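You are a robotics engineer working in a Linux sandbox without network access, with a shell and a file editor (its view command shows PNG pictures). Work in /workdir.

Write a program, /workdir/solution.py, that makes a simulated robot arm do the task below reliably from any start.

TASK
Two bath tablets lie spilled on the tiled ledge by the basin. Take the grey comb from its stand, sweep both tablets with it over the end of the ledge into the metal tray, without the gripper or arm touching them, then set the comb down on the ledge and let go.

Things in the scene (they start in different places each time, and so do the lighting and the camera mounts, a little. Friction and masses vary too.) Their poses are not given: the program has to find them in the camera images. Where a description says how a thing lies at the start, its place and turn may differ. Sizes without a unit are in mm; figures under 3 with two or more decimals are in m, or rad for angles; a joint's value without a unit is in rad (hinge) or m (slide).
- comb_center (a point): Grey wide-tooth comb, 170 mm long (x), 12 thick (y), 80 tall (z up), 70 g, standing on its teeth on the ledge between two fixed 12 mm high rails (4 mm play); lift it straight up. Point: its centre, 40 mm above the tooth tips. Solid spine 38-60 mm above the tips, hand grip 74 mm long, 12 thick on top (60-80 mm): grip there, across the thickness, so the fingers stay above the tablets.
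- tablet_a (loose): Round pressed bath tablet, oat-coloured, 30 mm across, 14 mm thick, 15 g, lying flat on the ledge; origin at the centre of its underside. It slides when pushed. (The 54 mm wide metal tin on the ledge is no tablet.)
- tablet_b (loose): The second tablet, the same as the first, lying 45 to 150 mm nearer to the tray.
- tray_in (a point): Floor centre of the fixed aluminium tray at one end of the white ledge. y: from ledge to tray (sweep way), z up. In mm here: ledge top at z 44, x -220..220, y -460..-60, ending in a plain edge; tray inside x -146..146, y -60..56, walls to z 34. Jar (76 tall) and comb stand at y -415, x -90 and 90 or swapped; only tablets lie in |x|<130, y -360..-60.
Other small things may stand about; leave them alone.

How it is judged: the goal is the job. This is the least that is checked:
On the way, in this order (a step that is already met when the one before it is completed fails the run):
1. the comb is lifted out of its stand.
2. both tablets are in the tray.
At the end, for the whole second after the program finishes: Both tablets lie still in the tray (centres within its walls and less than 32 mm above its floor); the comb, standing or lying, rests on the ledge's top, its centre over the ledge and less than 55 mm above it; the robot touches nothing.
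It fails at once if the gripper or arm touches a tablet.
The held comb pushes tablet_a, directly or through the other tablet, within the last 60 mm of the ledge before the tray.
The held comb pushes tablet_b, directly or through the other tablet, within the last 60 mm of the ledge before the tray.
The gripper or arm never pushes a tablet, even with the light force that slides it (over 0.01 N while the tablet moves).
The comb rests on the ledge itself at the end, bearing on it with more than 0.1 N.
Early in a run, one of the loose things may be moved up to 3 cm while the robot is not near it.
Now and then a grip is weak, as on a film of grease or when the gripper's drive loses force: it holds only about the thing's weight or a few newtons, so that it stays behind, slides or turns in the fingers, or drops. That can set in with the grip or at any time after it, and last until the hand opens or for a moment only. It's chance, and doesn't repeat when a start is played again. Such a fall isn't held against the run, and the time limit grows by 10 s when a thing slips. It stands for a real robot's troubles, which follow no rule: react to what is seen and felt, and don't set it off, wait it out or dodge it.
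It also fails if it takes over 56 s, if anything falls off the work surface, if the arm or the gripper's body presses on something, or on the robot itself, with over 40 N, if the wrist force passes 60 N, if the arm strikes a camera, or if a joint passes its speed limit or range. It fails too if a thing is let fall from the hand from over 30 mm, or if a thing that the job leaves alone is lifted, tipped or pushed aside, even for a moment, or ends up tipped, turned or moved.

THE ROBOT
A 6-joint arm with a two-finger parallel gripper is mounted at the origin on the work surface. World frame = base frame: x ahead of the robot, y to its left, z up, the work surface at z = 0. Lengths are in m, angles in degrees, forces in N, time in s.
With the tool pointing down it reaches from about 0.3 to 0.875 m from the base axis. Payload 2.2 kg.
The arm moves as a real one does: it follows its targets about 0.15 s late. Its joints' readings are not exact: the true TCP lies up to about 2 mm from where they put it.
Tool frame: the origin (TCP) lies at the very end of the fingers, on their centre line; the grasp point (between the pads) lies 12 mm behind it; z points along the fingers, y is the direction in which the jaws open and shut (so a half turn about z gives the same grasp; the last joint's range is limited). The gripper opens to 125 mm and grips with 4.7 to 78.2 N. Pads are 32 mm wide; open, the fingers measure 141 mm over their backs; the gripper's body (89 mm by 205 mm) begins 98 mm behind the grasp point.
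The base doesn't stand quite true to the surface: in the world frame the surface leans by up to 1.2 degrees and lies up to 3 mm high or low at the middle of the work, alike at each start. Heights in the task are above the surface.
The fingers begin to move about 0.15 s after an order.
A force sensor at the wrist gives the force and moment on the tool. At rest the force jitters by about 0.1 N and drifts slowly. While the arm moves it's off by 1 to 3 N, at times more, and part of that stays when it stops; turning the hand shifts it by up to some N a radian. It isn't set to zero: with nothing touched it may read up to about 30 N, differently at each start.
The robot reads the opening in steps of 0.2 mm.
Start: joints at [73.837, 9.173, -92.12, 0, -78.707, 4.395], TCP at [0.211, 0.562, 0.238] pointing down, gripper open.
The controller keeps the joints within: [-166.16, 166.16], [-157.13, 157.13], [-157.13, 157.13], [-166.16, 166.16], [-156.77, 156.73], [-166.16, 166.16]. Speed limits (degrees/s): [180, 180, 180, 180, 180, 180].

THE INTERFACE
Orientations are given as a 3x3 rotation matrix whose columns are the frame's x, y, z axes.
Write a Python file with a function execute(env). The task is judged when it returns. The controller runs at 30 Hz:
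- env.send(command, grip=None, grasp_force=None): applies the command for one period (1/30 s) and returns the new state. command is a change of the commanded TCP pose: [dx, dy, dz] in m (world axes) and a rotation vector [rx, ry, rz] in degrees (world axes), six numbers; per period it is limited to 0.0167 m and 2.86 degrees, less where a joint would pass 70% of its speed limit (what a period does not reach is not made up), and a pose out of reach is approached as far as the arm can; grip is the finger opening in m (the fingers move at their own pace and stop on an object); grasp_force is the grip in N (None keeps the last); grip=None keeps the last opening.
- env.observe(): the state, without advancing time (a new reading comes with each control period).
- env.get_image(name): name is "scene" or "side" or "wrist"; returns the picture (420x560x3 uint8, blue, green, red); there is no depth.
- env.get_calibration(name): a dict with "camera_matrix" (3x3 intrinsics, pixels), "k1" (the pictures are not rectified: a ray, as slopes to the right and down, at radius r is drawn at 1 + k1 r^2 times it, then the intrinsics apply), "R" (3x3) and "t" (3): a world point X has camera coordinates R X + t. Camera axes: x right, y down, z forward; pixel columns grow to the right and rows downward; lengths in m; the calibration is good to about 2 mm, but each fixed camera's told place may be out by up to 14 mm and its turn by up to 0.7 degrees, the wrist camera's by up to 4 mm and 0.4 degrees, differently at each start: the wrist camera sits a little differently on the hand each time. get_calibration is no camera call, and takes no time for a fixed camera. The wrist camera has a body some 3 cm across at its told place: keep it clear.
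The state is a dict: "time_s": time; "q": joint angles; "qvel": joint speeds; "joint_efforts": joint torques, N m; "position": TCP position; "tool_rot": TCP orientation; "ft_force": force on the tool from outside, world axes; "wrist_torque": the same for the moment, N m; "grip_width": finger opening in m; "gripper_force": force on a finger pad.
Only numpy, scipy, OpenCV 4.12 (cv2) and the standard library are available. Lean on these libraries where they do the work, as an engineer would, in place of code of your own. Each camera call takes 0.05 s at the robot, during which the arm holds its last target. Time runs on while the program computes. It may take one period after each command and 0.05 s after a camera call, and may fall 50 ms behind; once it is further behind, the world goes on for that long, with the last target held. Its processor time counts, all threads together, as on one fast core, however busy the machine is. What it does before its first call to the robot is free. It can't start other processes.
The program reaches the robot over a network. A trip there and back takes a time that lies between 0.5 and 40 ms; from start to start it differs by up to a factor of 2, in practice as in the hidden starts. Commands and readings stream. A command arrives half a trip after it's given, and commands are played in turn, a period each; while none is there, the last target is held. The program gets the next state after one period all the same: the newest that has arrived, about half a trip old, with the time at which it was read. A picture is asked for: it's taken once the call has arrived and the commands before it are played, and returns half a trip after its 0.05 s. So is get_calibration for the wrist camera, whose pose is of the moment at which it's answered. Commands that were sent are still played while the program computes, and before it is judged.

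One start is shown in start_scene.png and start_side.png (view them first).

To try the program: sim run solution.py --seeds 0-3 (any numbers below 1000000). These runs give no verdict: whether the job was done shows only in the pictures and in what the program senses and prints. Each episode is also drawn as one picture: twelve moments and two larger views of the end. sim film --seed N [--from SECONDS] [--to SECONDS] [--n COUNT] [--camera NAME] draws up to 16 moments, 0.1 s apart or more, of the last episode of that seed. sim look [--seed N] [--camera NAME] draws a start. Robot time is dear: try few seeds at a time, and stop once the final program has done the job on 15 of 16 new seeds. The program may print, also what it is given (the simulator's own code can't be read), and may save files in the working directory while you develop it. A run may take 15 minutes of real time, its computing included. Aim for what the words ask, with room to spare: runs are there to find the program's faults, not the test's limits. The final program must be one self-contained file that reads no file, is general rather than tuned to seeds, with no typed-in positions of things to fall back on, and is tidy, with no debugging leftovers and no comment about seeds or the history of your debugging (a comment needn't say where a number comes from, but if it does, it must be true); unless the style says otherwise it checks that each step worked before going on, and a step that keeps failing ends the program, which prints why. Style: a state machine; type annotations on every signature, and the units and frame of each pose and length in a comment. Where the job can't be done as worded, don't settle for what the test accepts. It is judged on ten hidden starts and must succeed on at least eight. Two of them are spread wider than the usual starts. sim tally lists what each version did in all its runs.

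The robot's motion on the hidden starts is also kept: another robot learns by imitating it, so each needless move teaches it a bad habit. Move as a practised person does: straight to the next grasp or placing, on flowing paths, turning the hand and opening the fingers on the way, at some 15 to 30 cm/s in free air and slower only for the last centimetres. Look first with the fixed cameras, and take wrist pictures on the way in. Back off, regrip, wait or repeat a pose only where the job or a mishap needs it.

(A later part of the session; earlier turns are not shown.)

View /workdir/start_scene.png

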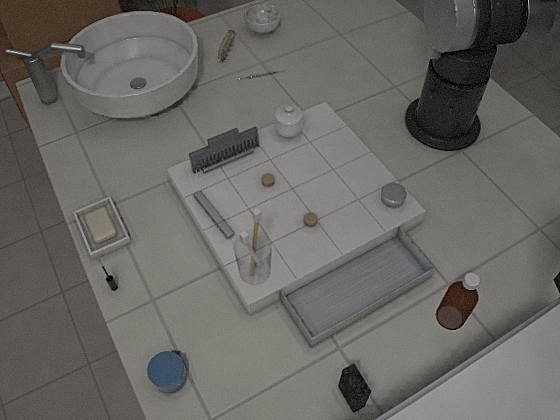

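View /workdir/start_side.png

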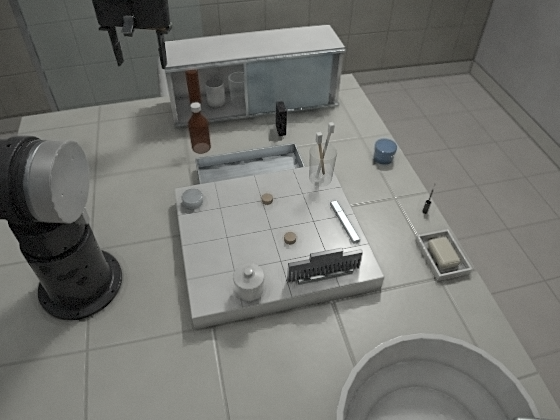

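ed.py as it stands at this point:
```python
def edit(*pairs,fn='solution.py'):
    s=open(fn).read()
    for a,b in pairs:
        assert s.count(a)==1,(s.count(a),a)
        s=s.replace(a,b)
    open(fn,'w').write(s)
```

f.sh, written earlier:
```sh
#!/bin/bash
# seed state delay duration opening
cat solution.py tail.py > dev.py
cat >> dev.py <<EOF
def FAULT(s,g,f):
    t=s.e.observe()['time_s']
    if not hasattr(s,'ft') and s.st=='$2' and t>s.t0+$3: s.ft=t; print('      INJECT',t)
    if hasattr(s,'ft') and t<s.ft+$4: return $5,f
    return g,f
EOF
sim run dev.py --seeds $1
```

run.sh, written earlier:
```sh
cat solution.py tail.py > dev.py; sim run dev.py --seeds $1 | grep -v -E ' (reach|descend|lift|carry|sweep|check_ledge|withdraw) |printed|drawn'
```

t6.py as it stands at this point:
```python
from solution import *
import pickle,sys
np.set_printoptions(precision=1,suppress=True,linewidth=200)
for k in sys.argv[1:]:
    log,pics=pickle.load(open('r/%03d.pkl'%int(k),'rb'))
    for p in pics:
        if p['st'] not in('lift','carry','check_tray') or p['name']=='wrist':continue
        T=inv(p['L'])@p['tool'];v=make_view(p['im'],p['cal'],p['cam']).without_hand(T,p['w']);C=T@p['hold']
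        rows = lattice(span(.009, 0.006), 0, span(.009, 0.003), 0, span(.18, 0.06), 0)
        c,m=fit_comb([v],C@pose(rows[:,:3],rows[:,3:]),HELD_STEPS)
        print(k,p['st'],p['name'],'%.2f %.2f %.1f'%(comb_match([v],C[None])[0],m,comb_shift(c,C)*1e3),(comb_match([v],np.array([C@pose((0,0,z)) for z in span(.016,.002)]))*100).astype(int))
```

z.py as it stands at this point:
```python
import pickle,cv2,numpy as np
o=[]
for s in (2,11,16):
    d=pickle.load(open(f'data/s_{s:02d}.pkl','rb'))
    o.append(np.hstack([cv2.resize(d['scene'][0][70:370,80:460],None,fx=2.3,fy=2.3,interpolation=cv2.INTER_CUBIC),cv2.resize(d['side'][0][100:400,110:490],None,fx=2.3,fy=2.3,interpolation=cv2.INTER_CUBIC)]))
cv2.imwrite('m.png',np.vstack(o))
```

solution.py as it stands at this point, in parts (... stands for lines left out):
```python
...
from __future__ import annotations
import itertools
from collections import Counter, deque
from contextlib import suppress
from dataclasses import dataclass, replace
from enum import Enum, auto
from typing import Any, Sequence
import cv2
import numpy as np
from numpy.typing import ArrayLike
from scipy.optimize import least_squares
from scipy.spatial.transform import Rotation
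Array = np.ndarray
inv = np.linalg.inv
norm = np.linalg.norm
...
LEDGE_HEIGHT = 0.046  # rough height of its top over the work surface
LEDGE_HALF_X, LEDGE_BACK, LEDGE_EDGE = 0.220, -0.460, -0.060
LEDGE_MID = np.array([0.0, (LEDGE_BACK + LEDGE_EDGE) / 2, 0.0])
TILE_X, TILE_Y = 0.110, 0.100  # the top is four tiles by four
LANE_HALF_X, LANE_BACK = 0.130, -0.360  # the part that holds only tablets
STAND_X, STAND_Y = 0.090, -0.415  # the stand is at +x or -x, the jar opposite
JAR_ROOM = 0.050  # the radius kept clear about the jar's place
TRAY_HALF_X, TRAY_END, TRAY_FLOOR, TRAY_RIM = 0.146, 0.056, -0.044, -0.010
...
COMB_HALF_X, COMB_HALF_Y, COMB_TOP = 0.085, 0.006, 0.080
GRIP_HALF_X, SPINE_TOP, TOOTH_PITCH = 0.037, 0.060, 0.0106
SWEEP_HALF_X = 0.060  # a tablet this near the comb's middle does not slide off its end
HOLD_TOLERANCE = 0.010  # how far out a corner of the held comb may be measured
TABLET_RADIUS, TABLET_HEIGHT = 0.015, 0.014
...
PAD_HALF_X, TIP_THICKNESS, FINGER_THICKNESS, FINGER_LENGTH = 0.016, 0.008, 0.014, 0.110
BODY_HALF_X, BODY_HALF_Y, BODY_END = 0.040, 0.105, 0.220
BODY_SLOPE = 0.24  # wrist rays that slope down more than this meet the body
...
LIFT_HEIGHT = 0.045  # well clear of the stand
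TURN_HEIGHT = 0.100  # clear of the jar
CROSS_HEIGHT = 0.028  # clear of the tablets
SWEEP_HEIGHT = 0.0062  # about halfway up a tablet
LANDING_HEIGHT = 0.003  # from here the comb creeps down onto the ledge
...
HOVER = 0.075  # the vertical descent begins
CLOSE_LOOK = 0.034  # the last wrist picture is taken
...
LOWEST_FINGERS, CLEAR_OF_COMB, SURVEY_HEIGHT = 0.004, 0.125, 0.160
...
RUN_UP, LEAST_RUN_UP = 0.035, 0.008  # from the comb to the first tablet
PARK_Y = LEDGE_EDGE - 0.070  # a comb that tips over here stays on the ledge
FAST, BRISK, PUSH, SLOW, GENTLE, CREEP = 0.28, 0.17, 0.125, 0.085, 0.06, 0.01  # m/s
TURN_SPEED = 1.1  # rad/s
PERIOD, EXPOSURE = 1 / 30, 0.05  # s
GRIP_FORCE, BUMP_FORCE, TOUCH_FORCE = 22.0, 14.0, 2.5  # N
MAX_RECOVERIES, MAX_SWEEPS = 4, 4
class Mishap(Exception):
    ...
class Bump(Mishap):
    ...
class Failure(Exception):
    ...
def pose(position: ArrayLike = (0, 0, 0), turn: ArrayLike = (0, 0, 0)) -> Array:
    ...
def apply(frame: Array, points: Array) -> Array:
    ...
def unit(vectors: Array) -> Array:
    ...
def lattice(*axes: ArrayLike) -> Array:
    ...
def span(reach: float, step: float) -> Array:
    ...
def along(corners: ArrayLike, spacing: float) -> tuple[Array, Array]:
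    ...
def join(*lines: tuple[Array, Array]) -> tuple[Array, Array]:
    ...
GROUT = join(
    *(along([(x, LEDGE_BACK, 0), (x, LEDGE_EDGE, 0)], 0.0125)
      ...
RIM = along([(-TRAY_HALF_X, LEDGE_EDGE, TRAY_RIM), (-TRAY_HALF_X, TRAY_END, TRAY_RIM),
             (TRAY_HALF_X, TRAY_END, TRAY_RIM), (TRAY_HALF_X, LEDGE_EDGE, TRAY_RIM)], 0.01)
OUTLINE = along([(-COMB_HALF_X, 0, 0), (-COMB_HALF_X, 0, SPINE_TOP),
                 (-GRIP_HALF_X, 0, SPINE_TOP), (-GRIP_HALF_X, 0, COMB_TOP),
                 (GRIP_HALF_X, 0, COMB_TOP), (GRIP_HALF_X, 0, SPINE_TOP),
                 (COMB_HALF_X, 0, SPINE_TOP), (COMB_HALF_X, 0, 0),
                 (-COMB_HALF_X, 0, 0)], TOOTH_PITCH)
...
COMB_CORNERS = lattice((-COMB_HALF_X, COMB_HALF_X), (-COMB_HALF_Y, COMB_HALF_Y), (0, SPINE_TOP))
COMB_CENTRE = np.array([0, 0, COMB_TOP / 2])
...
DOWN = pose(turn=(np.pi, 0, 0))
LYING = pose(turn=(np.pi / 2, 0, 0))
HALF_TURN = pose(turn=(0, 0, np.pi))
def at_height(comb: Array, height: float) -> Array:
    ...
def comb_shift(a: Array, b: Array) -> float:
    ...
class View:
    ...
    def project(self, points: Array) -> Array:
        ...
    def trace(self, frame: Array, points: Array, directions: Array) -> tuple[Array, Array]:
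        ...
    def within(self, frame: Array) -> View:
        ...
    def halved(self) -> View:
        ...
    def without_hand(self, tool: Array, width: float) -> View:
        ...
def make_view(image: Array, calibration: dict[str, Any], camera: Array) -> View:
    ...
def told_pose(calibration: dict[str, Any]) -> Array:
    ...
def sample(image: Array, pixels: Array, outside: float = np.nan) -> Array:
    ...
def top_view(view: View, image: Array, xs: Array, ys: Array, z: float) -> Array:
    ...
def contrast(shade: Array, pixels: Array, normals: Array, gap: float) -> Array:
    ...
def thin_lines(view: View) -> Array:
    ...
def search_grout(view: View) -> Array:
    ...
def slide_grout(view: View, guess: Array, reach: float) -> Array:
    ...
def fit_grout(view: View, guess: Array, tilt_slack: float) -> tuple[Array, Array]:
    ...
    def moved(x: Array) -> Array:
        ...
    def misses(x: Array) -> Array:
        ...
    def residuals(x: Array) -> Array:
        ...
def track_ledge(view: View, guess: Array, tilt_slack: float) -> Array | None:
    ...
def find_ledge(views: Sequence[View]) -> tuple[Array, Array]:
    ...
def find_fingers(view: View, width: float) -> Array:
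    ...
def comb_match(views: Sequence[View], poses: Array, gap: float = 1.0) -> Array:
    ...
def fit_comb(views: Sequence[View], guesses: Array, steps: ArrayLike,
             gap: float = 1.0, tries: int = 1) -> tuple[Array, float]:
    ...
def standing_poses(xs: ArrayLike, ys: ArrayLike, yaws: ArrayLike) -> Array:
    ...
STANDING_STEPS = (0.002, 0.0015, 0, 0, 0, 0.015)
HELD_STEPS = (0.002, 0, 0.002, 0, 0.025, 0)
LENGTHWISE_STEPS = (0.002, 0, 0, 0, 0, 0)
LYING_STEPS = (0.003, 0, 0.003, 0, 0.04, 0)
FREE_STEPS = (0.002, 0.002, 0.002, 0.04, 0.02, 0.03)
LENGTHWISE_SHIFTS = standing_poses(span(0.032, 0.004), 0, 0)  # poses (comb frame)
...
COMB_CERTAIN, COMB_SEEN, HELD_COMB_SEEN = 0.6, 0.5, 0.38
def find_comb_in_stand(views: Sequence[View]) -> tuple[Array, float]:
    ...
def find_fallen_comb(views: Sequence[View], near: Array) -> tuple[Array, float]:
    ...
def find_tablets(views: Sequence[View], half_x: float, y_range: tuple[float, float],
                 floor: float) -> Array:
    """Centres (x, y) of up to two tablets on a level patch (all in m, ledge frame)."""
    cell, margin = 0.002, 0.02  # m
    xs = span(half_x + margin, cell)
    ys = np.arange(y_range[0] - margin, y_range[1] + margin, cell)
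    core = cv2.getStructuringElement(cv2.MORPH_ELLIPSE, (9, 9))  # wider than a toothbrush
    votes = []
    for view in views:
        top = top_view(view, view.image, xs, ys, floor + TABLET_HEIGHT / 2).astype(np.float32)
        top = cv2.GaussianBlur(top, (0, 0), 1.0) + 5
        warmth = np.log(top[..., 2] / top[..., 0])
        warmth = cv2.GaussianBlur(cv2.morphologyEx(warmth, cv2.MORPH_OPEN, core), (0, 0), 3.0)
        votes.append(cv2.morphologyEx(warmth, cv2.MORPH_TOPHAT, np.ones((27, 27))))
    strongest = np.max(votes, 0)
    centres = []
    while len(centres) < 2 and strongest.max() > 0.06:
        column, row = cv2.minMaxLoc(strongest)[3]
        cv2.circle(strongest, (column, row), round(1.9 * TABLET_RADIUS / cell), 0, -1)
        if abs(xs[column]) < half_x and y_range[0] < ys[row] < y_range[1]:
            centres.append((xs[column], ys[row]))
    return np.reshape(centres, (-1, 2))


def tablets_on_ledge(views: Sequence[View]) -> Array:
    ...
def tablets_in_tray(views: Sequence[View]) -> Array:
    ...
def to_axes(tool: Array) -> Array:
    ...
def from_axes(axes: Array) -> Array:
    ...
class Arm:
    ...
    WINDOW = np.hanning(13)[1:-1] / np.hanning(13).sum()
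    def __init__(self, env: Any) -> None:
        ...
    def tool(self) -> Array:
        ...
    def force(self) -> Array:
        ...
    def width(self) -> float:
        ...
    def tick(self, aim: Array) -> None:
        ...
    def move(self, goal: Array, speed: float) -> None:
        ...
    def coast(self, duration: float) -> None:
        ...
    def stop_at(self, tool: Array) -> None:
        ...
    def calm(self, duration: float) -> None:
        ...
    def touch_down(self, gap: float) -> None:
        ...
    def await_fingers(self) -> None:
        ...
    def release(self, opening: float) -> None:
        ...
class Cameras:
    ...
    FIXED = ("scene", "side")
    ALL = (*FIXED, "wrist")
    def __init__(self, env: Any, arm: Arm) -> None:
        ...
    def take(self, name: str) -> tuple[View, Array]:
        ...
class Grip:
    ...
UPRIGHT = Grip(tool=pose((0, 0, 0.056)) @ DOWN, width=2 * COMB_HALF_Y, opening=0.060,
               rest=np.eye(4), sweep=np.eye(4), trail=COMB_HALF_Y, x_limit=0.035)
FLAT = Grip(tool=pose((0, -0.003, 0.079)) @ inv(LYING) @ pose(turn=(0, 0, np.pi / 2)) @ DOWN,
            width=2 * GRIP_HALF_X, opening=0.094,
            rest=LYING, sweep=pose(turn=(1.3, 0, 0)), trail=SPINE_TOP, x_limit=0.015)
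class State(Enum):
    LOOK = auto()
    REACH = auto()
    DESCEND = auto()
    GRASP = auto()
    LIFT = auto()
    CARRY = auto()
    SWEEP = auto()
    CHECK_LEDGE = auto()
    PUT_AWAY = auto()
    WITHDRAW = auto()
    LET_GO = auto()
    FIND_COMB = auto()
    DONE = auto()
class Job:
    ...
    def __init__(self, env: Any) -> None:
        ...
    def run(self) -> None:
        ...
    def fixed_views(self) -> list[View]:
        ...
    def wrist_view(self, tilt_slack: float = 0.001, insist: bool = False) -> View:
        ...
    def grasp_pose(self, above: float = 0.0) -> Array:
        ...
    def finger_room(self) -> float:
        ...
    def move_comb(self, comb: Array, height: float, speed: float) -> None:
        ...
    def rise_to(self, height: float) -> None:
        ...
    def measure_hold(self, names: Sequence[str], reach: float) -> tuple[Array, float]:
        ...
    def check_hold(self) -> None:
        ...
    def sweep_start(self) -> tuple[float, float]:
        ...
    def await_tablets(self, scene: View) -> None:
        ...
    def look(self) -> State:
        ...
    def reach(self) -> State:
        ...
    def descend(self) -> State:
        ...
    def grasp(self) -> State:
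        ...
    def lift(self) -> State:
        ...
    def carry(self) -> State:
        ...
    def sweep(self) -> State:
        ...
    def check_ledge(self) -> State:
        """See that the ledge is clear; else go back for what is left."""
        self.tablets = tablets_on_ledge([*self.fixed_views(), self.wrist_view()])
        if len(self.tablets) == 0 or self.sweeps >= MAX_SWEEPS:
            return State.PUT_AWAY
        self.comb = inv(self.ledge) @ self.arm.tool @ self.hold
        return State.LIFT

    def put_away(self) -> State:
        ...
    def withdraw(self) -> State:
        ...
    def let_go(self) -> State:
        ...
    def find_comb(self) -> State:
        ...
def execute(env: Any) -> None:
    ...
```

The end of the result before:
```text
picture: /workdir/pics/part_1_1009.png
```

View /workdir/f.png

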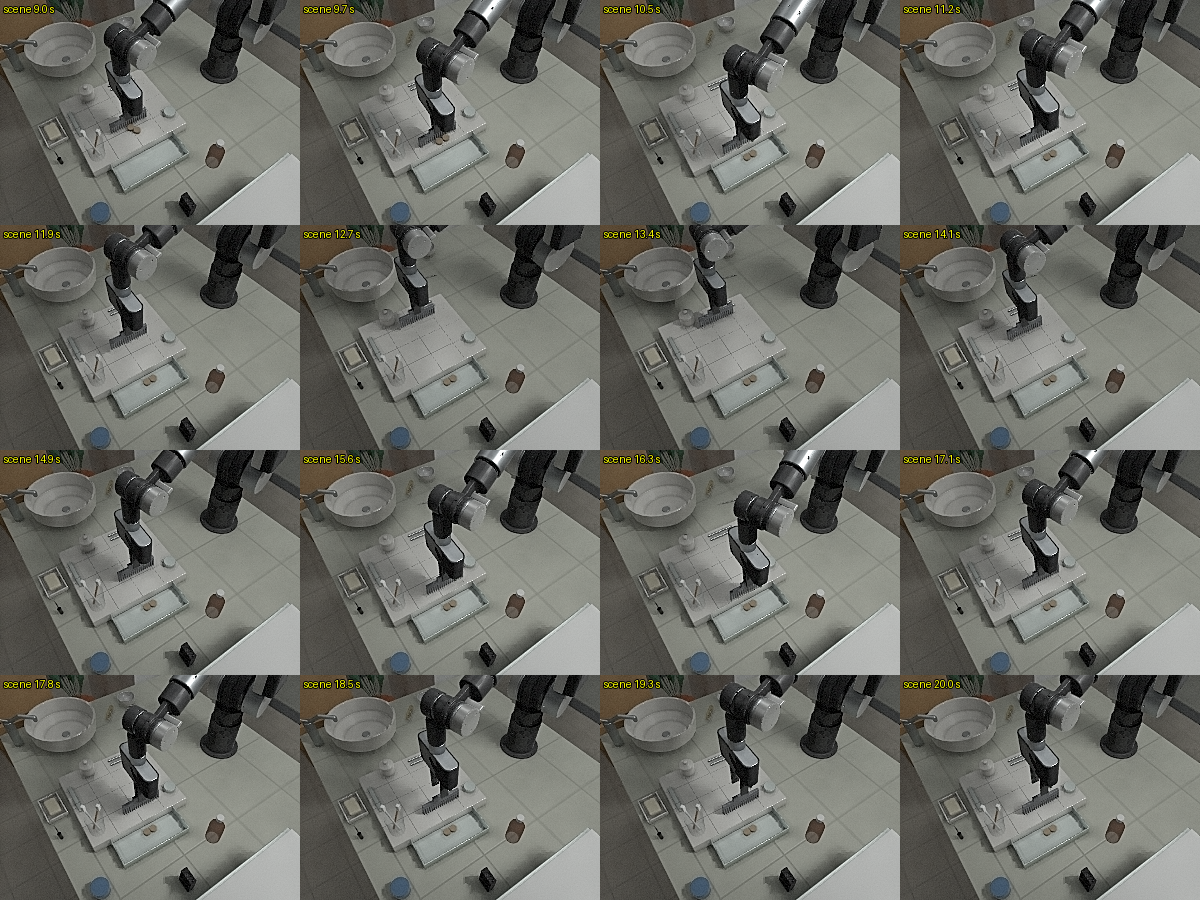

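```bash
cd /workdir; cat solution.py tail.py > dev.py; sim run dev.py --seeds 1009 | grep -E 'check_ledge|ran|pkl'; cat > t8.py <<'E'
from solution import *
import pickle,glob
np.set_printoptions(precision=2,suppress=True,linewidth=200)
o=[]
log,pics=pickle.load(open('r/021.pkl','rb'))
for p in [p for p in pics if p['st']=='check_ledge'][:3]:
    v=make_view(p['im'],p['cal'],p['cam'])
    if p['name']=='wrist': v=v.within(inv(p['tool'])@p['L'])
    T=tablets_on_ledge([v]);print(p['name'],T*1e3);im=p['im'].copy()
    for q in v.project(np.c_[T,np.full(len(T),.007)]).round().astype(int): print(im[q[1]-2:q[1]+3,q[0]-2:q[0]+3].mean((0,1)),np.median(im,(0,1)));cv2.circle(im,tuple(q.tolist()),12,(0,0,255))
    o.append(im)
cv2.imwrite('m.png',np.hstack(o))
E
python3 t8.py
```

View /workdir/m.png

```text
seed 1009: ran (14.34 s, 0.53 s of it while the program computed)
    10.14 check_ledge comb [  -4. -351.    0.    0.    0.    0.] tab [] w 12.0 dF [0 0 0]
    r/021.pkl
scene []
side []
wrist []
```

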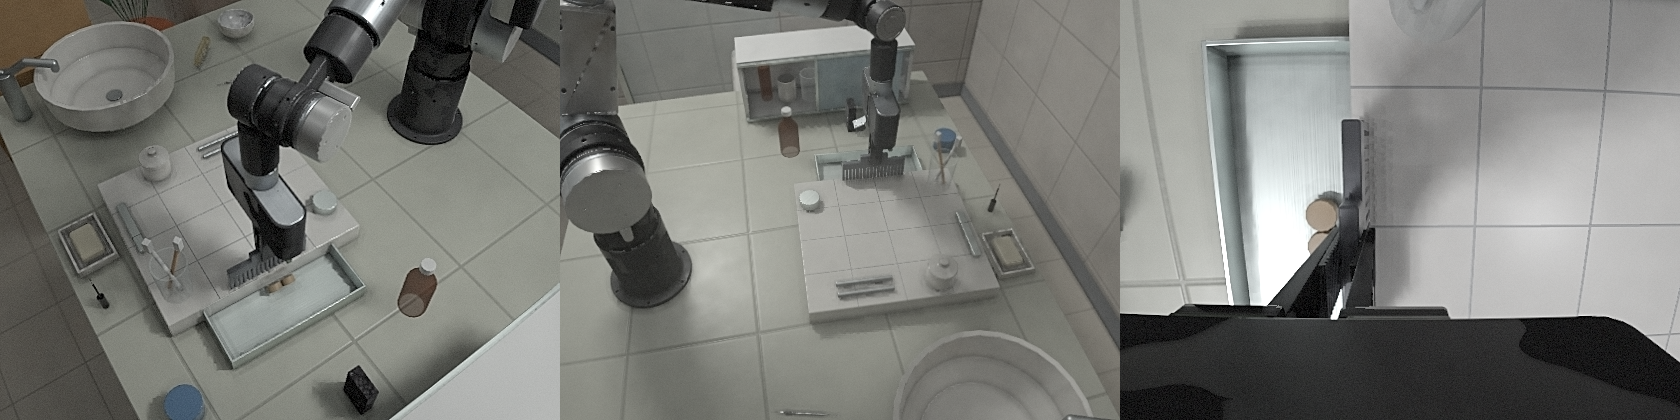

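```bash
cd /workdir; cat > t9.py <<'E'
from solution import *
import pickle,glob
np.set_printoptions(precision=3,suppress=True,linewidth=200)
core=cv2.getStructuringElement(cv2.MORPH_ELLIPSE,(9,9));xs=span(.15,.002);ys=np.arange(-.395,-.06,.002);X,Y=np.meshgrid(xs,ys)
ins=(abs(X)<.13)&(Y>-.375)&(Y<-.085)
def resp(v,new):
    top=cv2.GaussianBlur(top_view(v,v.image,xs,ys,.007).astype(np.float32),(0,0),1)+5
    w=np.log(top[...,2]/top[...,0])
    if new:
        us=(top_view(v,v.shade,xs,ys,.007)>np.log(45))
        w=np.where(us,np.maximum(w-np.median(w[us]),0),0).astype(np.float32)
    return cv2.morphologyEx(cv2.GaussianBlur(cv2.morphologyEx(w,cv2.MORPH_OPEN,core),(0,0),3),cv2.MORPH_TOPHAT,np.ones((27,27)))
B=[];T=[]
for k in [0,1,2]+list(range(5,19))+[20,21]:
    log,pics=pickle.load(open('r/%03d.pkl'%k,'rb'));G=[]
    for p in pics:
        v=make_view(p['im'],p['cal'],p['cam']);M=inv(p['L'])@p['tool']
        v=(v.within(inv(M)) if p['name']=='wrist' else v).without_hand(M,p['w'])
        if p['st'] in('check_ledge','check_tray','withdraw'):
            a,b=[resp(v,n)*ins for n in(0,1)];i=a.argmax();B.append((a.max(),b.max(),k,p['name'],X.flat[i].round(3),Y.flat[i].round(3)))
        if p['st']=='grasp' and len(G)<2:G.append(v)
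    for t in tablets_on_ledge(G): T.append([max(resp(v,n)[np.hypot(X-t[0],Y-t[1])<.008].max() for v in G) for n in(0,1)])
for b in sorted(B)[-6:]:print(*b)
print('new worst',*sorted(B,key=lambda b:b[1])[-1]);print('true',np.sort(T,0)[:4].T)
E
python3 t9.py
```

```text
0.042697832 0.007200225 1 scene -0.086 -0.141
0.04392991 0.042754713 14 scene 0.122 -0.207
0.04848376 0.042767793 18 scene -0.068 -0.153
0.048958357 0.047624204 14 scene 0.128 -0.197
0.051622283 0.045252766 18 scene 0.128 -0.245
0.059645087 0.009084562 21 scene -0.106 -0.327
new worst 0.048958357 0.047624204 14 scene 0.128 -0.197
true [[0.092 0.138 0.172 0.173]
 [0.092 0.138 0.17  0.173]]
```

```bash
cd /workdir; for n in 11 13; do sed "s/(9,9)/($n,$n)/; s/sorted(B)\[-6:\]/sorted(B,key=lambda b:b[1])[-4:]/" t9.py > t10.py; python3 t10.py; done
```

```text
0.047603976 0.017552562 18 scene -0.068 -0.155
0.025343258 0.018604098 18 scene 0.128 -0.243
0.022447815 0.021123506 14 scene 0.12 -0.209
0.02351305 0.022184052 14 scene 0.122 -0.207
new worst 0.02351305 0.022184052 14 scene 0.122 -0.207
true [[0.086 0.127 0.148 0.153]
 [0.085 0.127 0.146 0.152]]
0.019230504 0.009752899 16 scene -0.108 -0.167
0.017613564 0.010116609 16 scene -0.114 -0.097
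0.016359687 0.010614655 14 scene -0.064 -0.125
0.02221846 0.01212074 14 scene -0.114 -0.201
new worst 0.02221846 0.01212074 14 scene -0.114 -0.201
true [[0.079 0.106 0.124 0.125]
 [0.078 0.106 0.123 0.125]]
```

```bash
cd /workdir; python3 - <<'E'
from ed import edit
s=open('solution.py').read()
cut=lambda a,b:s[s.index(a):s.index(b,s.index(a))]
edit((cut("    core = cv2.getStruct","    centres = []"),'''    z = floor + TABLET_HEIGHT / 2
    core = cv2.getStructuringElement(cv2.MORPH_ELLIPSE, (11, 11))  # wider than a toothbrush
    strongest = np.zeros((len(ys), len(xs)), np.float32)
    for view in views:
        usable = top_view(view, view.shade, xs, ys, z) > np.log(35)  # neither hidden nor black
        if not usable.any():
            continue
        top = top_view(view, view.image, xs, ys, z).astype(np.float32)
        top = cv2.GaussianBlur(top, (0, 0), 1.0) + 5
        warmth = np.log(top[..., 2] / top[..., 0])
        warmth = np.maximum(warmth - np.median(warmth[usable]), 0) * usable
        warmth = cv2.GaussianBlur(cv2.morphologyEx(warmth, cv2.MORPH_OPEN, core), (0, 0), 3.0)
        spots = cv2.morphologyEx(warmth, cv2.MORPH_TOPHAT, np.ones((27, 27)))
        strongest = np.maximum(strongest, spots)
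'''),("strongest.max() > 0.06","strongest.max() > 0.05"),
("""            return State.PUT_AWAY
        self.comb = inv""","""            return State.PUT_AWAY
        print("CHECK_LEDGE: a tablet is left on the ledge")
        self.comb = inv"""))
E
python3 - <<'E'
from solution import *
import pickle
n=[]
for s in range(20):
    d=pickle.load(open(f'data/s_{s:02d}.pkl','rb'));vs=[make_view(*d[c],told_pose(d[c][1])) for c in('scene','side')]
    vs=[v.within(L) for v,L in zip(vs,find_ledge(vs))];n.append(''.join(str(len(tablets_on_ledge(x))) for x in(vs,vs[:1],vs[1:])))
print(*n)
for k in [0,1,2]+list(range(5,22)):
    log,pics=pickle.load(open('r/%03d.pkl'%k,'rb'));print(k,end=': ')
    for st,g in itertools.groupby(pics,lambda p:p['st']):
        if st not in('grasp','check_ledge','withdraw','find_comb','put_away'):continue
        vs=[]
        for p in list(g)[:3]:
            v=make_view(p['im'],p['cal'],p['cam']);M=inv(p['L'])@p['tool']
            vs.append(v if st=='put_away' else (v.within(inv(M)) if p['name']=='wrist' else v).without_hand(M,p['w']))
        if st=='put_away': b=tablets_in_tray(vs);continue
        print(st[:5],len(tablets_on_ledge(vs)),end=' ')
        if st=='withdraw':
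            a=tablets_in_tray(vs[:1]);print('tray',len(tablets_in_tray(vs)),len(a),(norm(a[:,None]-b,axis=2).min(1,initial=9)*1e3).round() if k>10 else '',end=' ')
    print()
E
```

```text
222 222 222 222 222 222 222 222 222 222 222 222 222 222 222 222 222 222 222 222
0: grasp 2 withd 0 tray 2 2  
1: grasp 2 withd 0 tray 2 2  
2: grasp 2 find_ 2 grasp 2 check 0 withd 0 tray 2 2  
5: grasp 2 find_ 2 grasp 2 find_ 2 grasp 2 check 0 withd 0 tray 2 2  
6: grasp 2 find_ 2 grasp 2 check 0 withd 0 tray 2 2  
7: grasp 2 find_ 2 grasp 2 check 0 withd 0 tray 2 2  
8: grasp 2 check 0 withd 0 tray 2 2  
9: grasp 2 check 0 withd 0 tray 2 2  
10: grasp 2 check 0 find_ 0 withd 0 tray 2 2  
11: grasp 2 check 0 withd 0 tray 2 2 [0. 0.] find_ 0 grasp 0 check 0 withd 0 tray 2 2 [4. 4.] find_ 0 grasp 0 check 0 withd 0 tray 2 2 [0. 0.] find_ 0 grasp 0 check 0 withd 0 tray 2 2 [0. 0.] 
12: grasp 2 check 0 withd 0 tray 2 2 [0. 0.] 
13: grasp 2 check 0 withd 0 tray 2 2 [0. 0.] 
14: grasp 2 check 0 withd 0 tray 2 2 [0. 0.] 
15: grasp 2 check 0 withd 0 tray 2 2 [2. 0.] 
16: grasp 2 check 0 withd 0 tray 2 2 [0. 0.] 
17: grasp 2 check 0 withd 0 tray 2 2 [0. 0.] 
18: grasp 2 find_ 2 grasp 2 check 0 withd 0 tray 2 2 [2. 2.] 
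19: grasp 2 check 2 check 0 withd 0 tray 2 2 [0. 0.] 
20: grasp 2 find_ 2 grasp 2 check 0 withd 0 tray 2 2 [0. 0.] 
21: grasp 2 check 0 withd 0 tray 2 2 [0. 0.]
```

```bash
cd /workdir; for r in 2000-2007 2008-2015; do sim run solution.py --seeds $r | grep -v -E 'printed|drawn' | sed 's/(forces smoothed.*limit)//'; done; python3 - <<'E'
import cv2,glob,numpy as np
for j,n in((2000,'a'),(2008,'b')):
    o=[]
    for s in range(j,j+8):
        im=cv2.imread(glob.glob(f'pics/film_*_{s}.png')[0])
        t=np.hstack([np.vstack([im[:225,:300],im[450:675,900:]]),im[675:,:600]]);cv2.putText(t,str(s),(500,430),0,1,(0,255,255),2);o.append(t)
    cv2.imwrite(f'end_{n}.png',np.vstack([np.hstack(o[i:i+2]) for i in range(0,8,2)]))
E
```

View /workdir/end_a.png

View /workdir/end_b.png

```text
seed 2000: ran (14.34 s, 0.51 s of it while the program computed)
  peaks : {'wrist_N': 3.83, 'joint_speed': 0.23}
    Done: the tablets are in the tray and the comb is on the ledge.
seed 2001: ran (14.56 s, 0.56 s of it while the program computed)
  peaks : {'wrist_N': 6.32, 'joint_speed': 0.19}
    Done: the tablets are in the tray and the comb is on the ledge.
seed 2002: ran (15.0 s, 0.5 s of it while the program computed)
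  peaks : {'wrist_N': 2.36, 'joint_speed': 0.2}
    Done: the tablets are in the tray and the comb is on the ledge.
seed 2003: ran (14.55 s, 0.56 s of it while the program computed)
  peaks : {'wrist_N': 9.15, 'joint_speed': 0.24}
    Done: the tablets are in the tray and the comb is on the ledge.
seed 2004: ran (14.59 s, 0.57 s of it while the program computed)
  peaks : {'wrist_N': 7.56, 'joint_speed': 0.22}
    Done: the tablets are in the tray and the comb is on the ledge.
seed 2005: ran (14.2 s, 0.48 s of it while the program computed)
  peaks : {'wrist_N': 6.58, 'joint_speed': 0.23}
    Done: the tablets are in the tray and the comb is on the ledge.
seed 2006: ran (14.12 s, 0.49 s of it while the program computed)
  peaks : {'wrist_N': 6.98, 'joint_speed': 0.22}
    Done: the tablets are in the tray and the comb is on the ledge.
seed 2007: ran (14.7 s, 0.51 s of it while the program computed)
  peaks : {'wrist_N': 6.09, 'joint_speed': 0.23}
    Done: the tablets are in the tray and the comb is on the ledge.
8 run
seed 2008: ran (14.52 s, 0.53 s of it while the program computed)
  peaks : {'wrist_N': 5.34, 'joint_speed': 0.18}
    Done: the tablets are in the tray and the comb is on the ledge.
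seed 2009: ran (14.97 s, 0.54 s of it while the program computed)
  peaks : {'wrist_N': 6.02, 'joint_speed': 0.2}
    Done: the tablets are in the tray and the comb is on the ledge.
seed 2010: ran (20.9 s, 0.68 s of it while the program computed)
  peaks : {'wrist_N': 3.65, 'joint_speed': 0.22}
    LIFT: the grip gave way
    LIFT: the grip gave way
    Done: the tablets are in the tray and the comb is on the ledge.
seed 2011: ran (14.77 s, 0.56 s of it while the program computed)
  peaks : {'wrist_N': 6.95, 'joint_speed': 0.28}
    Done: the tablets are in the tray and the comb is on the ledge.
seed 2012: ran (14.82 s, 0.47 s of it while the program computed)
  peaks : {'wrist_N': 8.42, 'joint_speed': 0.21}
    Done: the tablets are in the tray and the comb is on the ledge.
seed 2013: ran (15.57 s, 0.54 s of it while the program computed)
  peaks : {'wrist_N': 7.89, 'joint_speed': 0.19}
    Done: the tablets are in the tray and the comb is on the ledge.
seed 2014: ran (14.92 s, 0.5 s of it while the program computed)
  peaks : {'wrist_N': 5.51, 'joint_speed': 0.24}
    Done: the tablets are in the tray and the comb is on the ledge.
seed 2015: ran (14.32 s, 0.48 s of it while the program computed)
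  peaks : {'wrist_N': 7.79, 'joint_speed': 0.26}
    Done: the tablets are in the tray and the comb is on the ledge.
8 run
```

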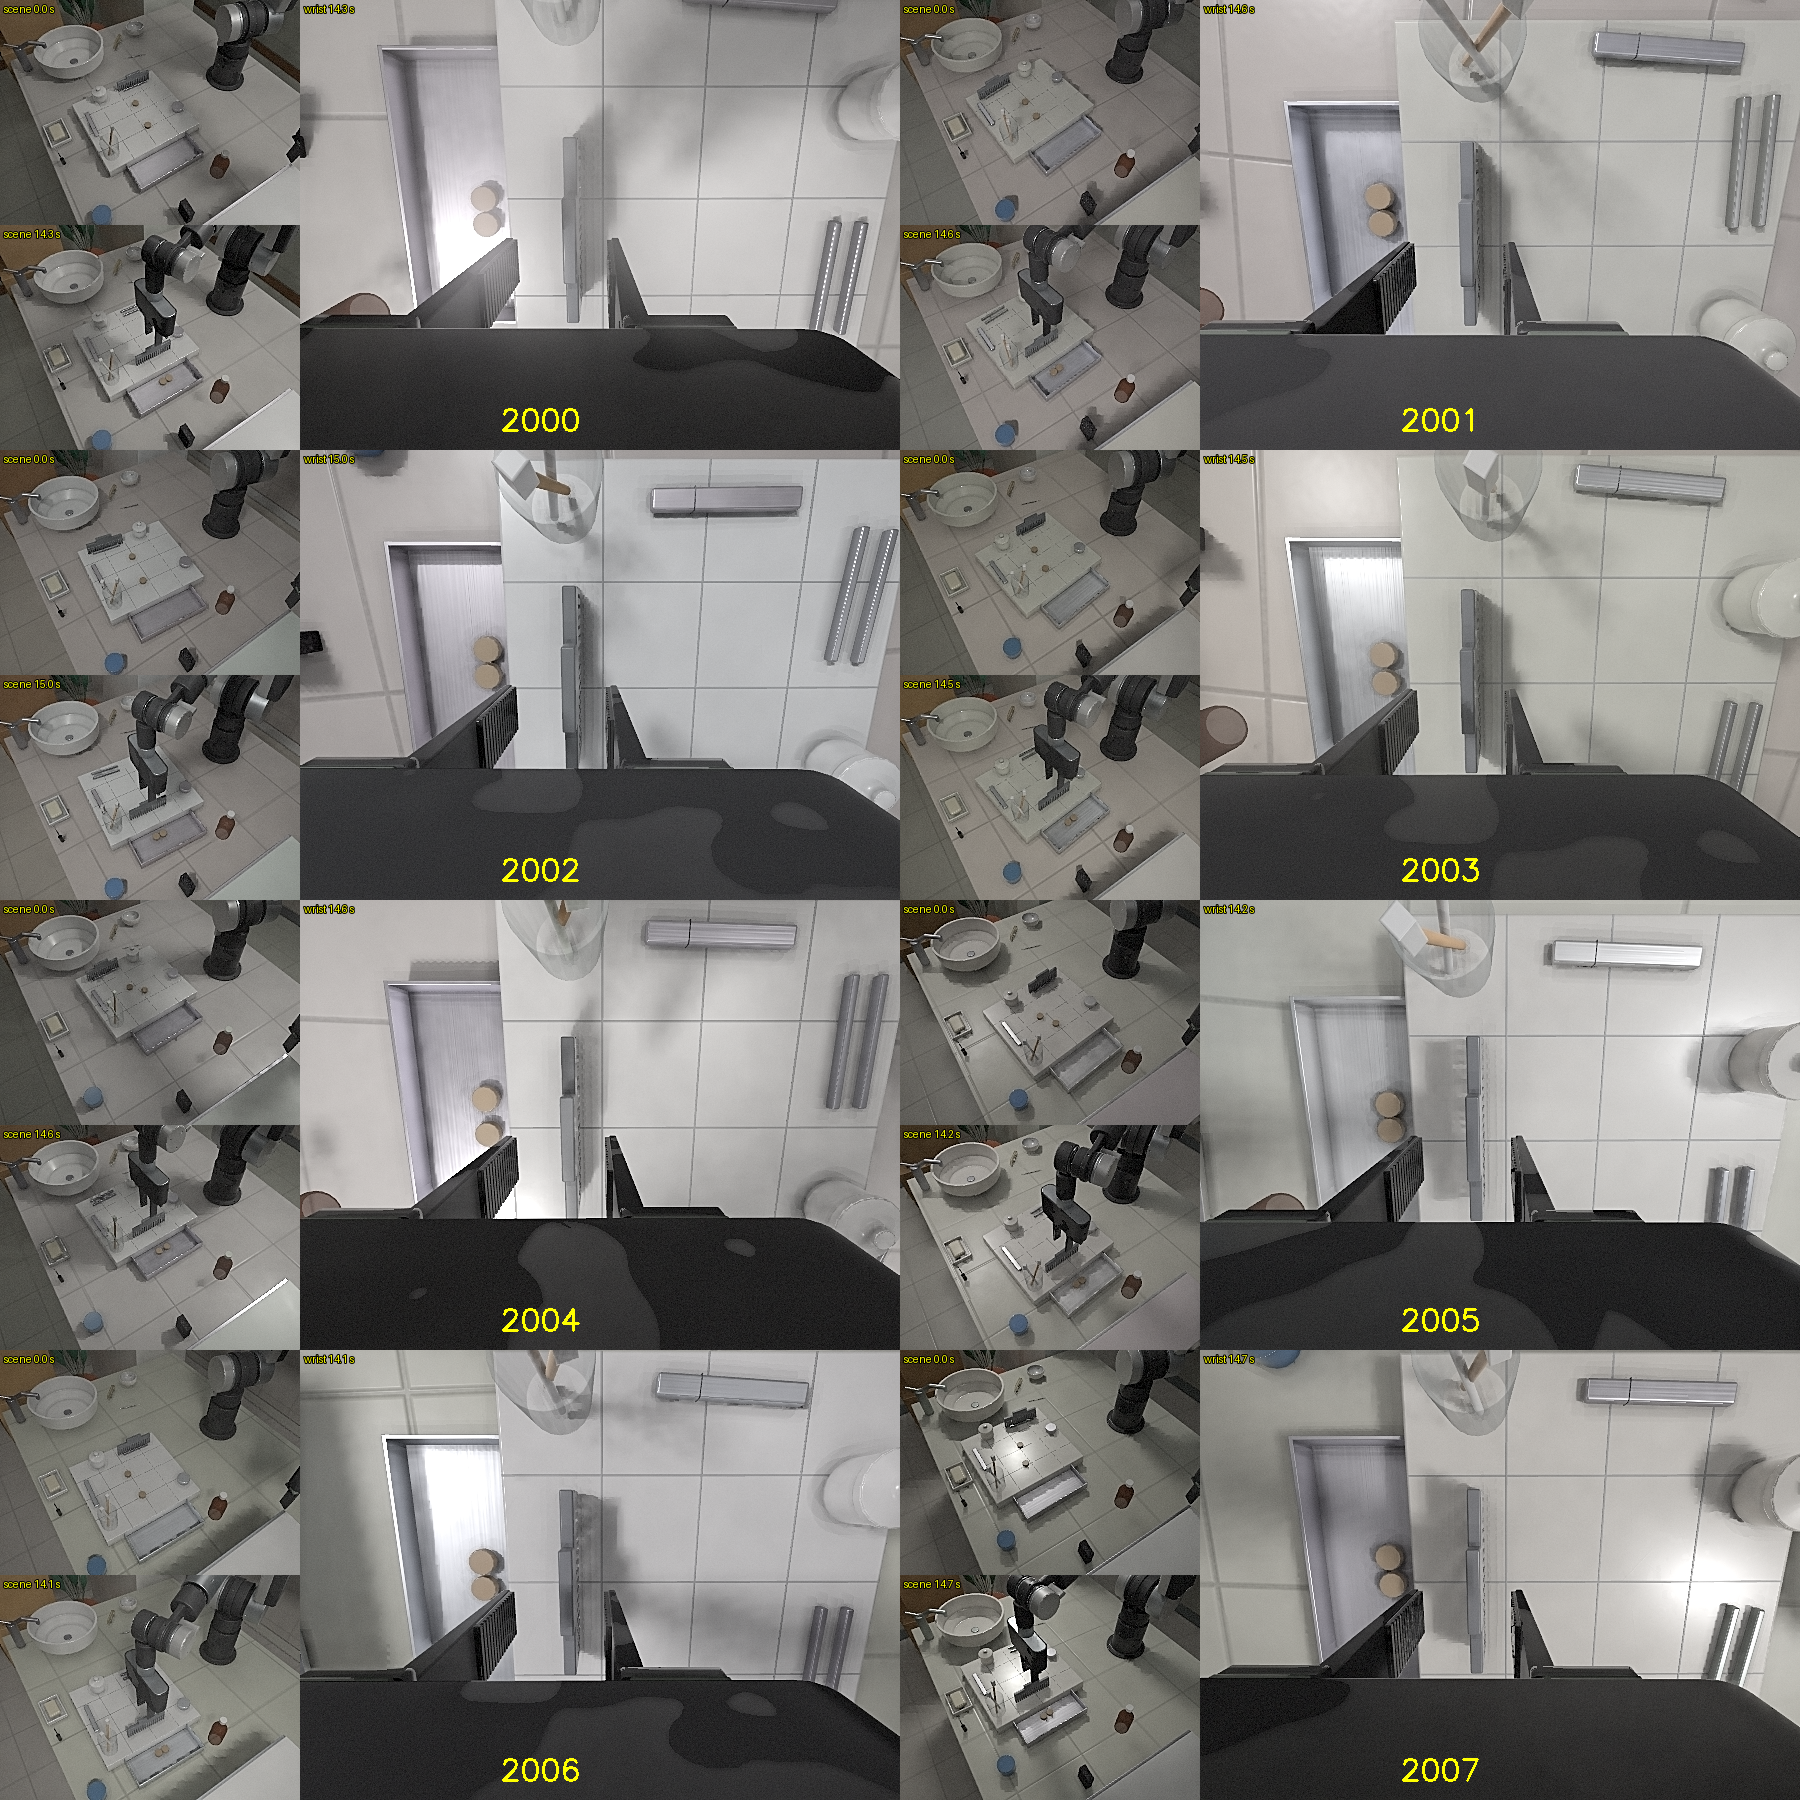

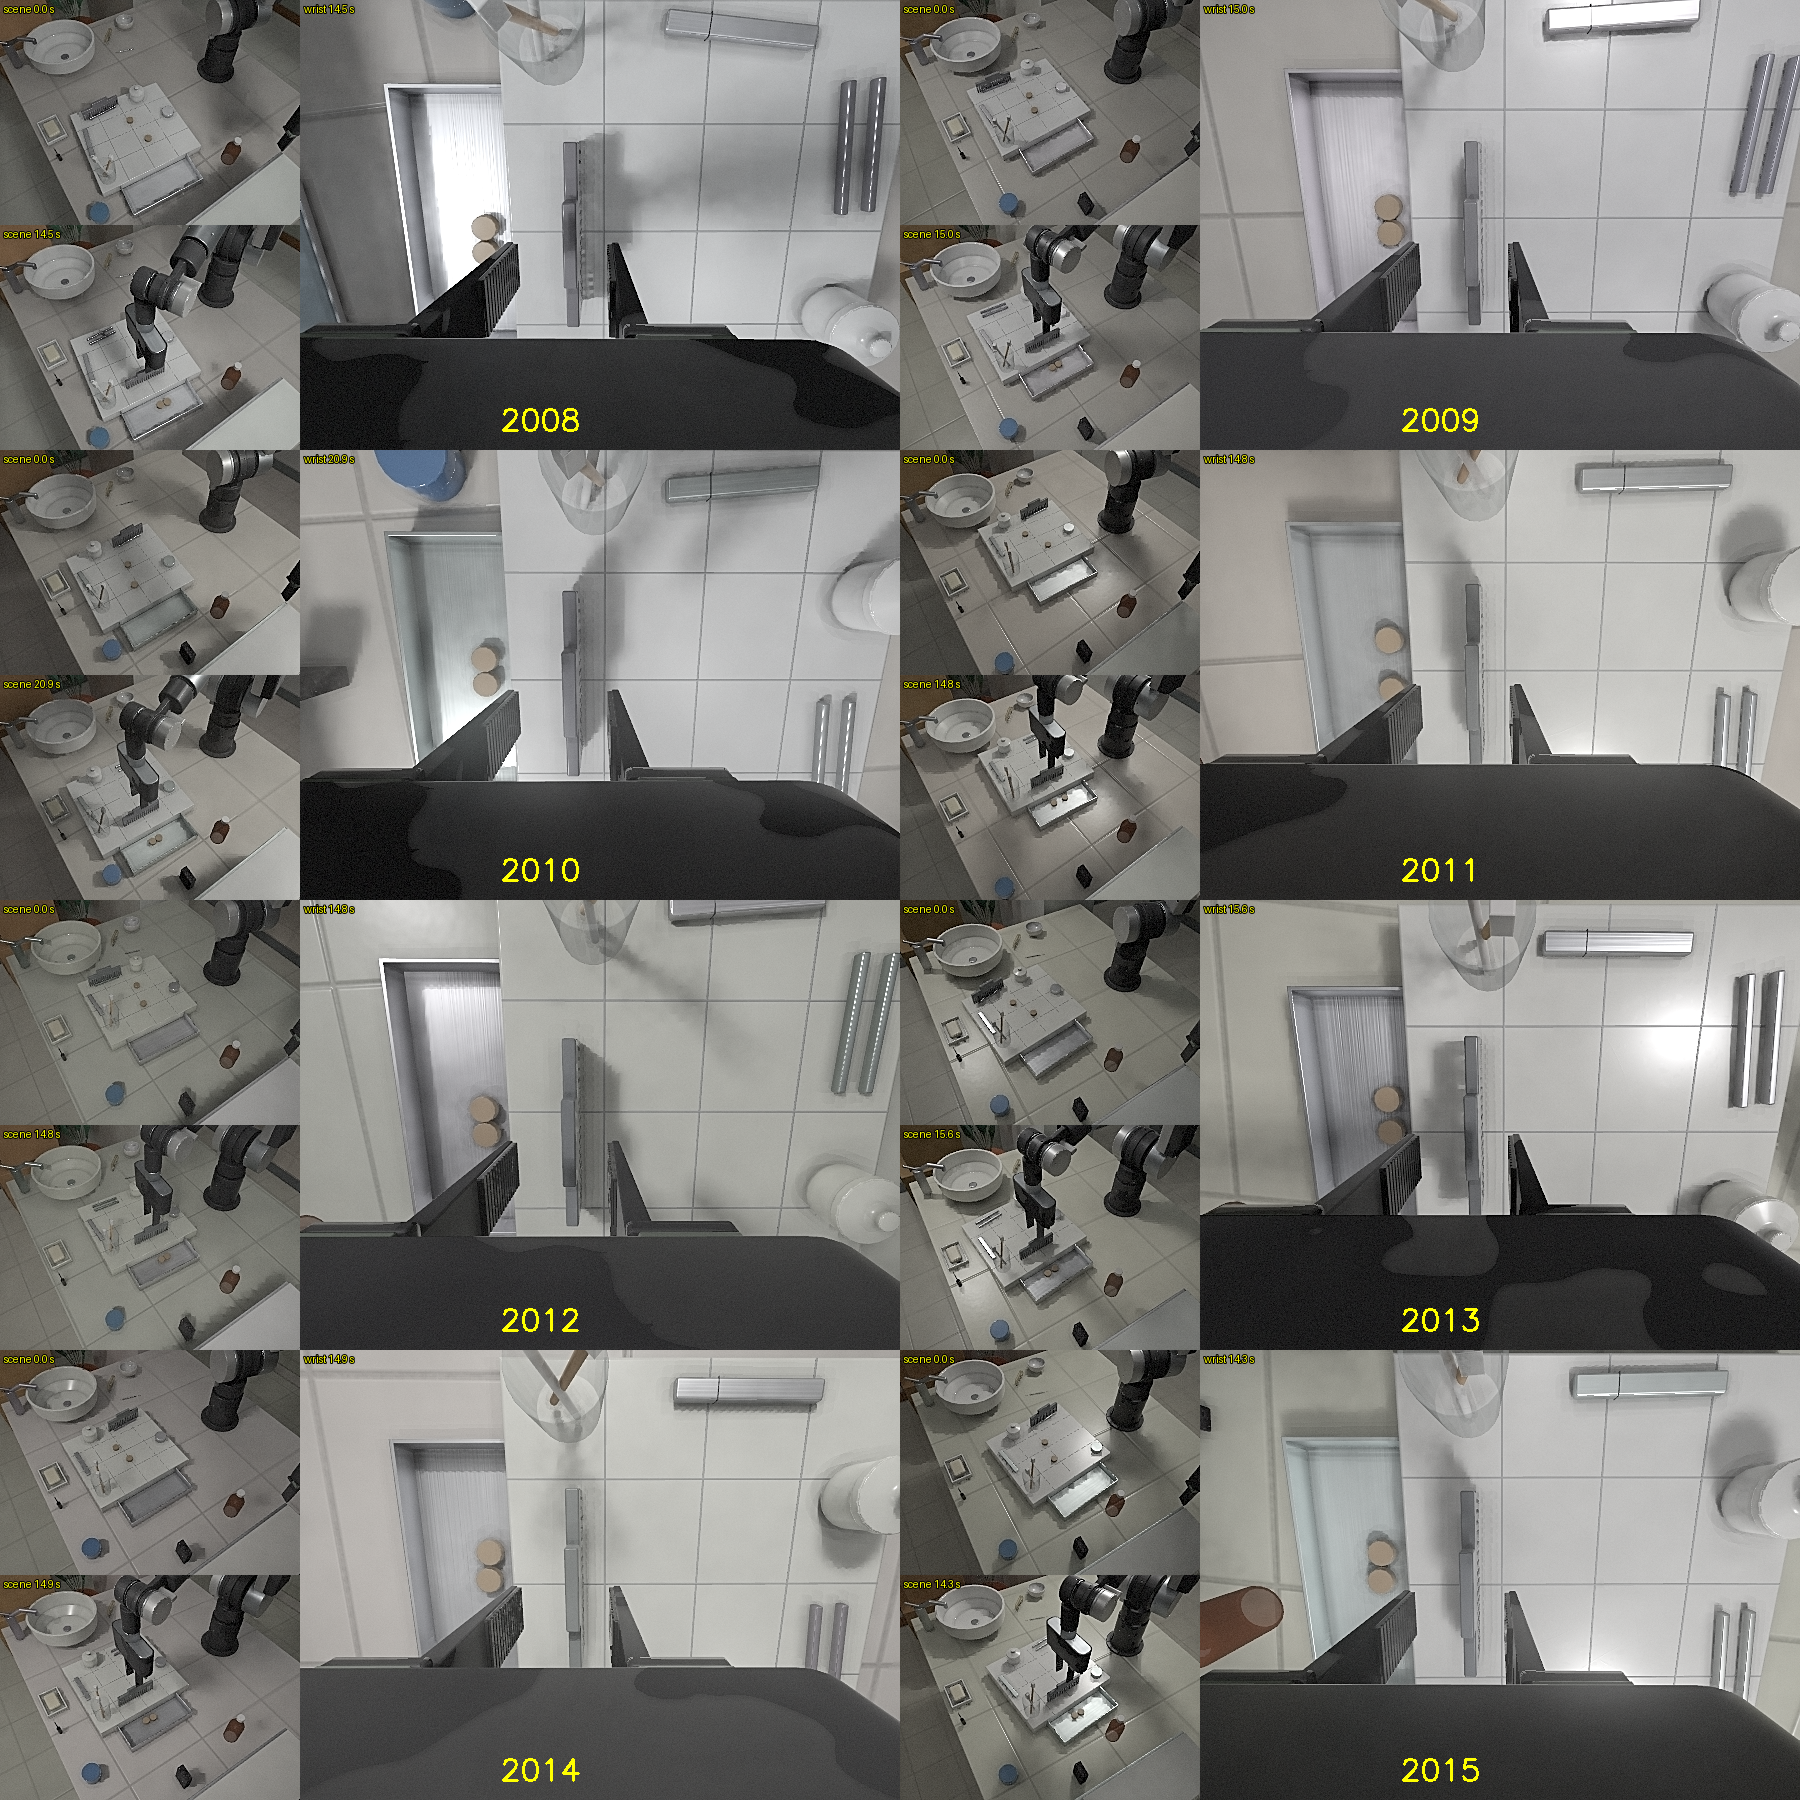

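```bash
cd /workdir; python3 -m pyflakes solution.py; python3 - <<'E'
import ast,re
s=open('solution.py').read();t=ast.parse(s)
print('unannotated',[f.name for f in ast.walk(t) if isinstance(f,ast.FunctionDef) and (f.returns is None or any(a.annotation is None and a.arg!='self' for a in f.args.args))])
print('unused',[n for n in set(re.findall(r'\b[A-Z][A-Z_]{2,}\b',s)) if len(re.findall(r'\b'+n+r'\b',s))<2], re.findall(r'seed|pickle|open\(',s))
E
sim tally | tail -4; rm -rf t[0-9]*.py z.py probe.py dev.py mot.py vis.py ortho.py show.py plot.py ed.py tail.py f.sh run.sh m*.png f.png __pycache__; ls
```

```text
unannotated []
unused ['BORDER_CONSTANT', 'MORPH_BLACKHAT', 'INTER_LINEAR', 'MORPH_OPEN', 'MORPH_ELLIPSE', 'MORPH_TOPHAT'] []
version 15, dev.py: 1 runs, on seeds 8; peak wrist force 4 N, highest fall 14 mm, largest shift of a thing to be left alone 0 mm
version 16, solution.py: 16 runs, on seeds 1000-1015; peak wrist force 9 N, highest fall 16 mm, largest shift of a thing to be left alone 0 mm
version 17, dev.py: 1 runs, on seeds 1009; peak wrist force 4 N, highest fall 14 mm, largest shift of a thing to be left alone 0 mm
version 18, solution.py as it stands: 16 runs, on seeds 2000-2015; peak wrist force 9 N, highest fall 15 mm, largest shift of a thing to be left alone 0 mm
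data
end_a.png
end_b.png
pics
r
solution.py
start_scene.png
start_side.png
w
```

```bash
cd /workdir; sim tally
```

```text
versions 1-6: 29 runs
version 7, dev.py: 1 runs, on seeds 11; peak wrist force 22 N, highest fall 24 mm, largest shift of a thing to be left alone 1 mm
version 8, dev.py: 1 runs, on seeds 11; peak wrist force 6 N, highest fall 24 mm, largest shift of a thing to be left alone 0 mm
version 9, dev.py: 1 runs, on seeds 1; peak wrist force 8 N, highest fall 20 mm, largest shift of a thing to be left alone 0 mm
version 10, dev.py: 1 runs, on seeds 2; peak wrist force 10 N, highest fall 16 mm, largest shift of a thing to be left alone 0 mm
version 11, dev.py: 4 runs, on seeds 20-23; peak wrist force 8 N, highest fall 15 mm, largest shift of a thing to be left alone 0 mm
version 12, dev.py: 6 runs, on seeds 22-27; peak wrist force 8 N, highest fall 15 mm, largest shift of a thing to be left alone 0 mm
version 13, dev.py: 1 runs, on seeds 3; peak wrist force 5 N, highest fall 18 mm, largest shift of a thing to be left alone 2 mm
version 14, dev.py: 1 runs, on seeds 7; peak wrist force 3 N, highest fall 12 mm, largest shift of a thing to be left alone 0 mm
version 15, dev.py: 1 runs, on seeds 8; peak wrist force 4 N, highest fall 14 mm, largest shift of a thing to be left alone 0 mm
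version 16, solution.py: 16 runs, on seeds 1000-1015; peak wrist force 9 N, highest fall 16 mm, largest shift of a thing to be left alone 0 mm
version 17, dev.py: 1 runs, on seeds 1009; peak wrist force 4 N, highest fall 14 mm, largest shift of a thing to be left alone 0 mm
version 18, solution.py as it stands: 16 runs, on seeds 2000-2015; peak wrist force 9 N, highest fall 15 mm, largest shift of a thing to be left alone 0 mm
```

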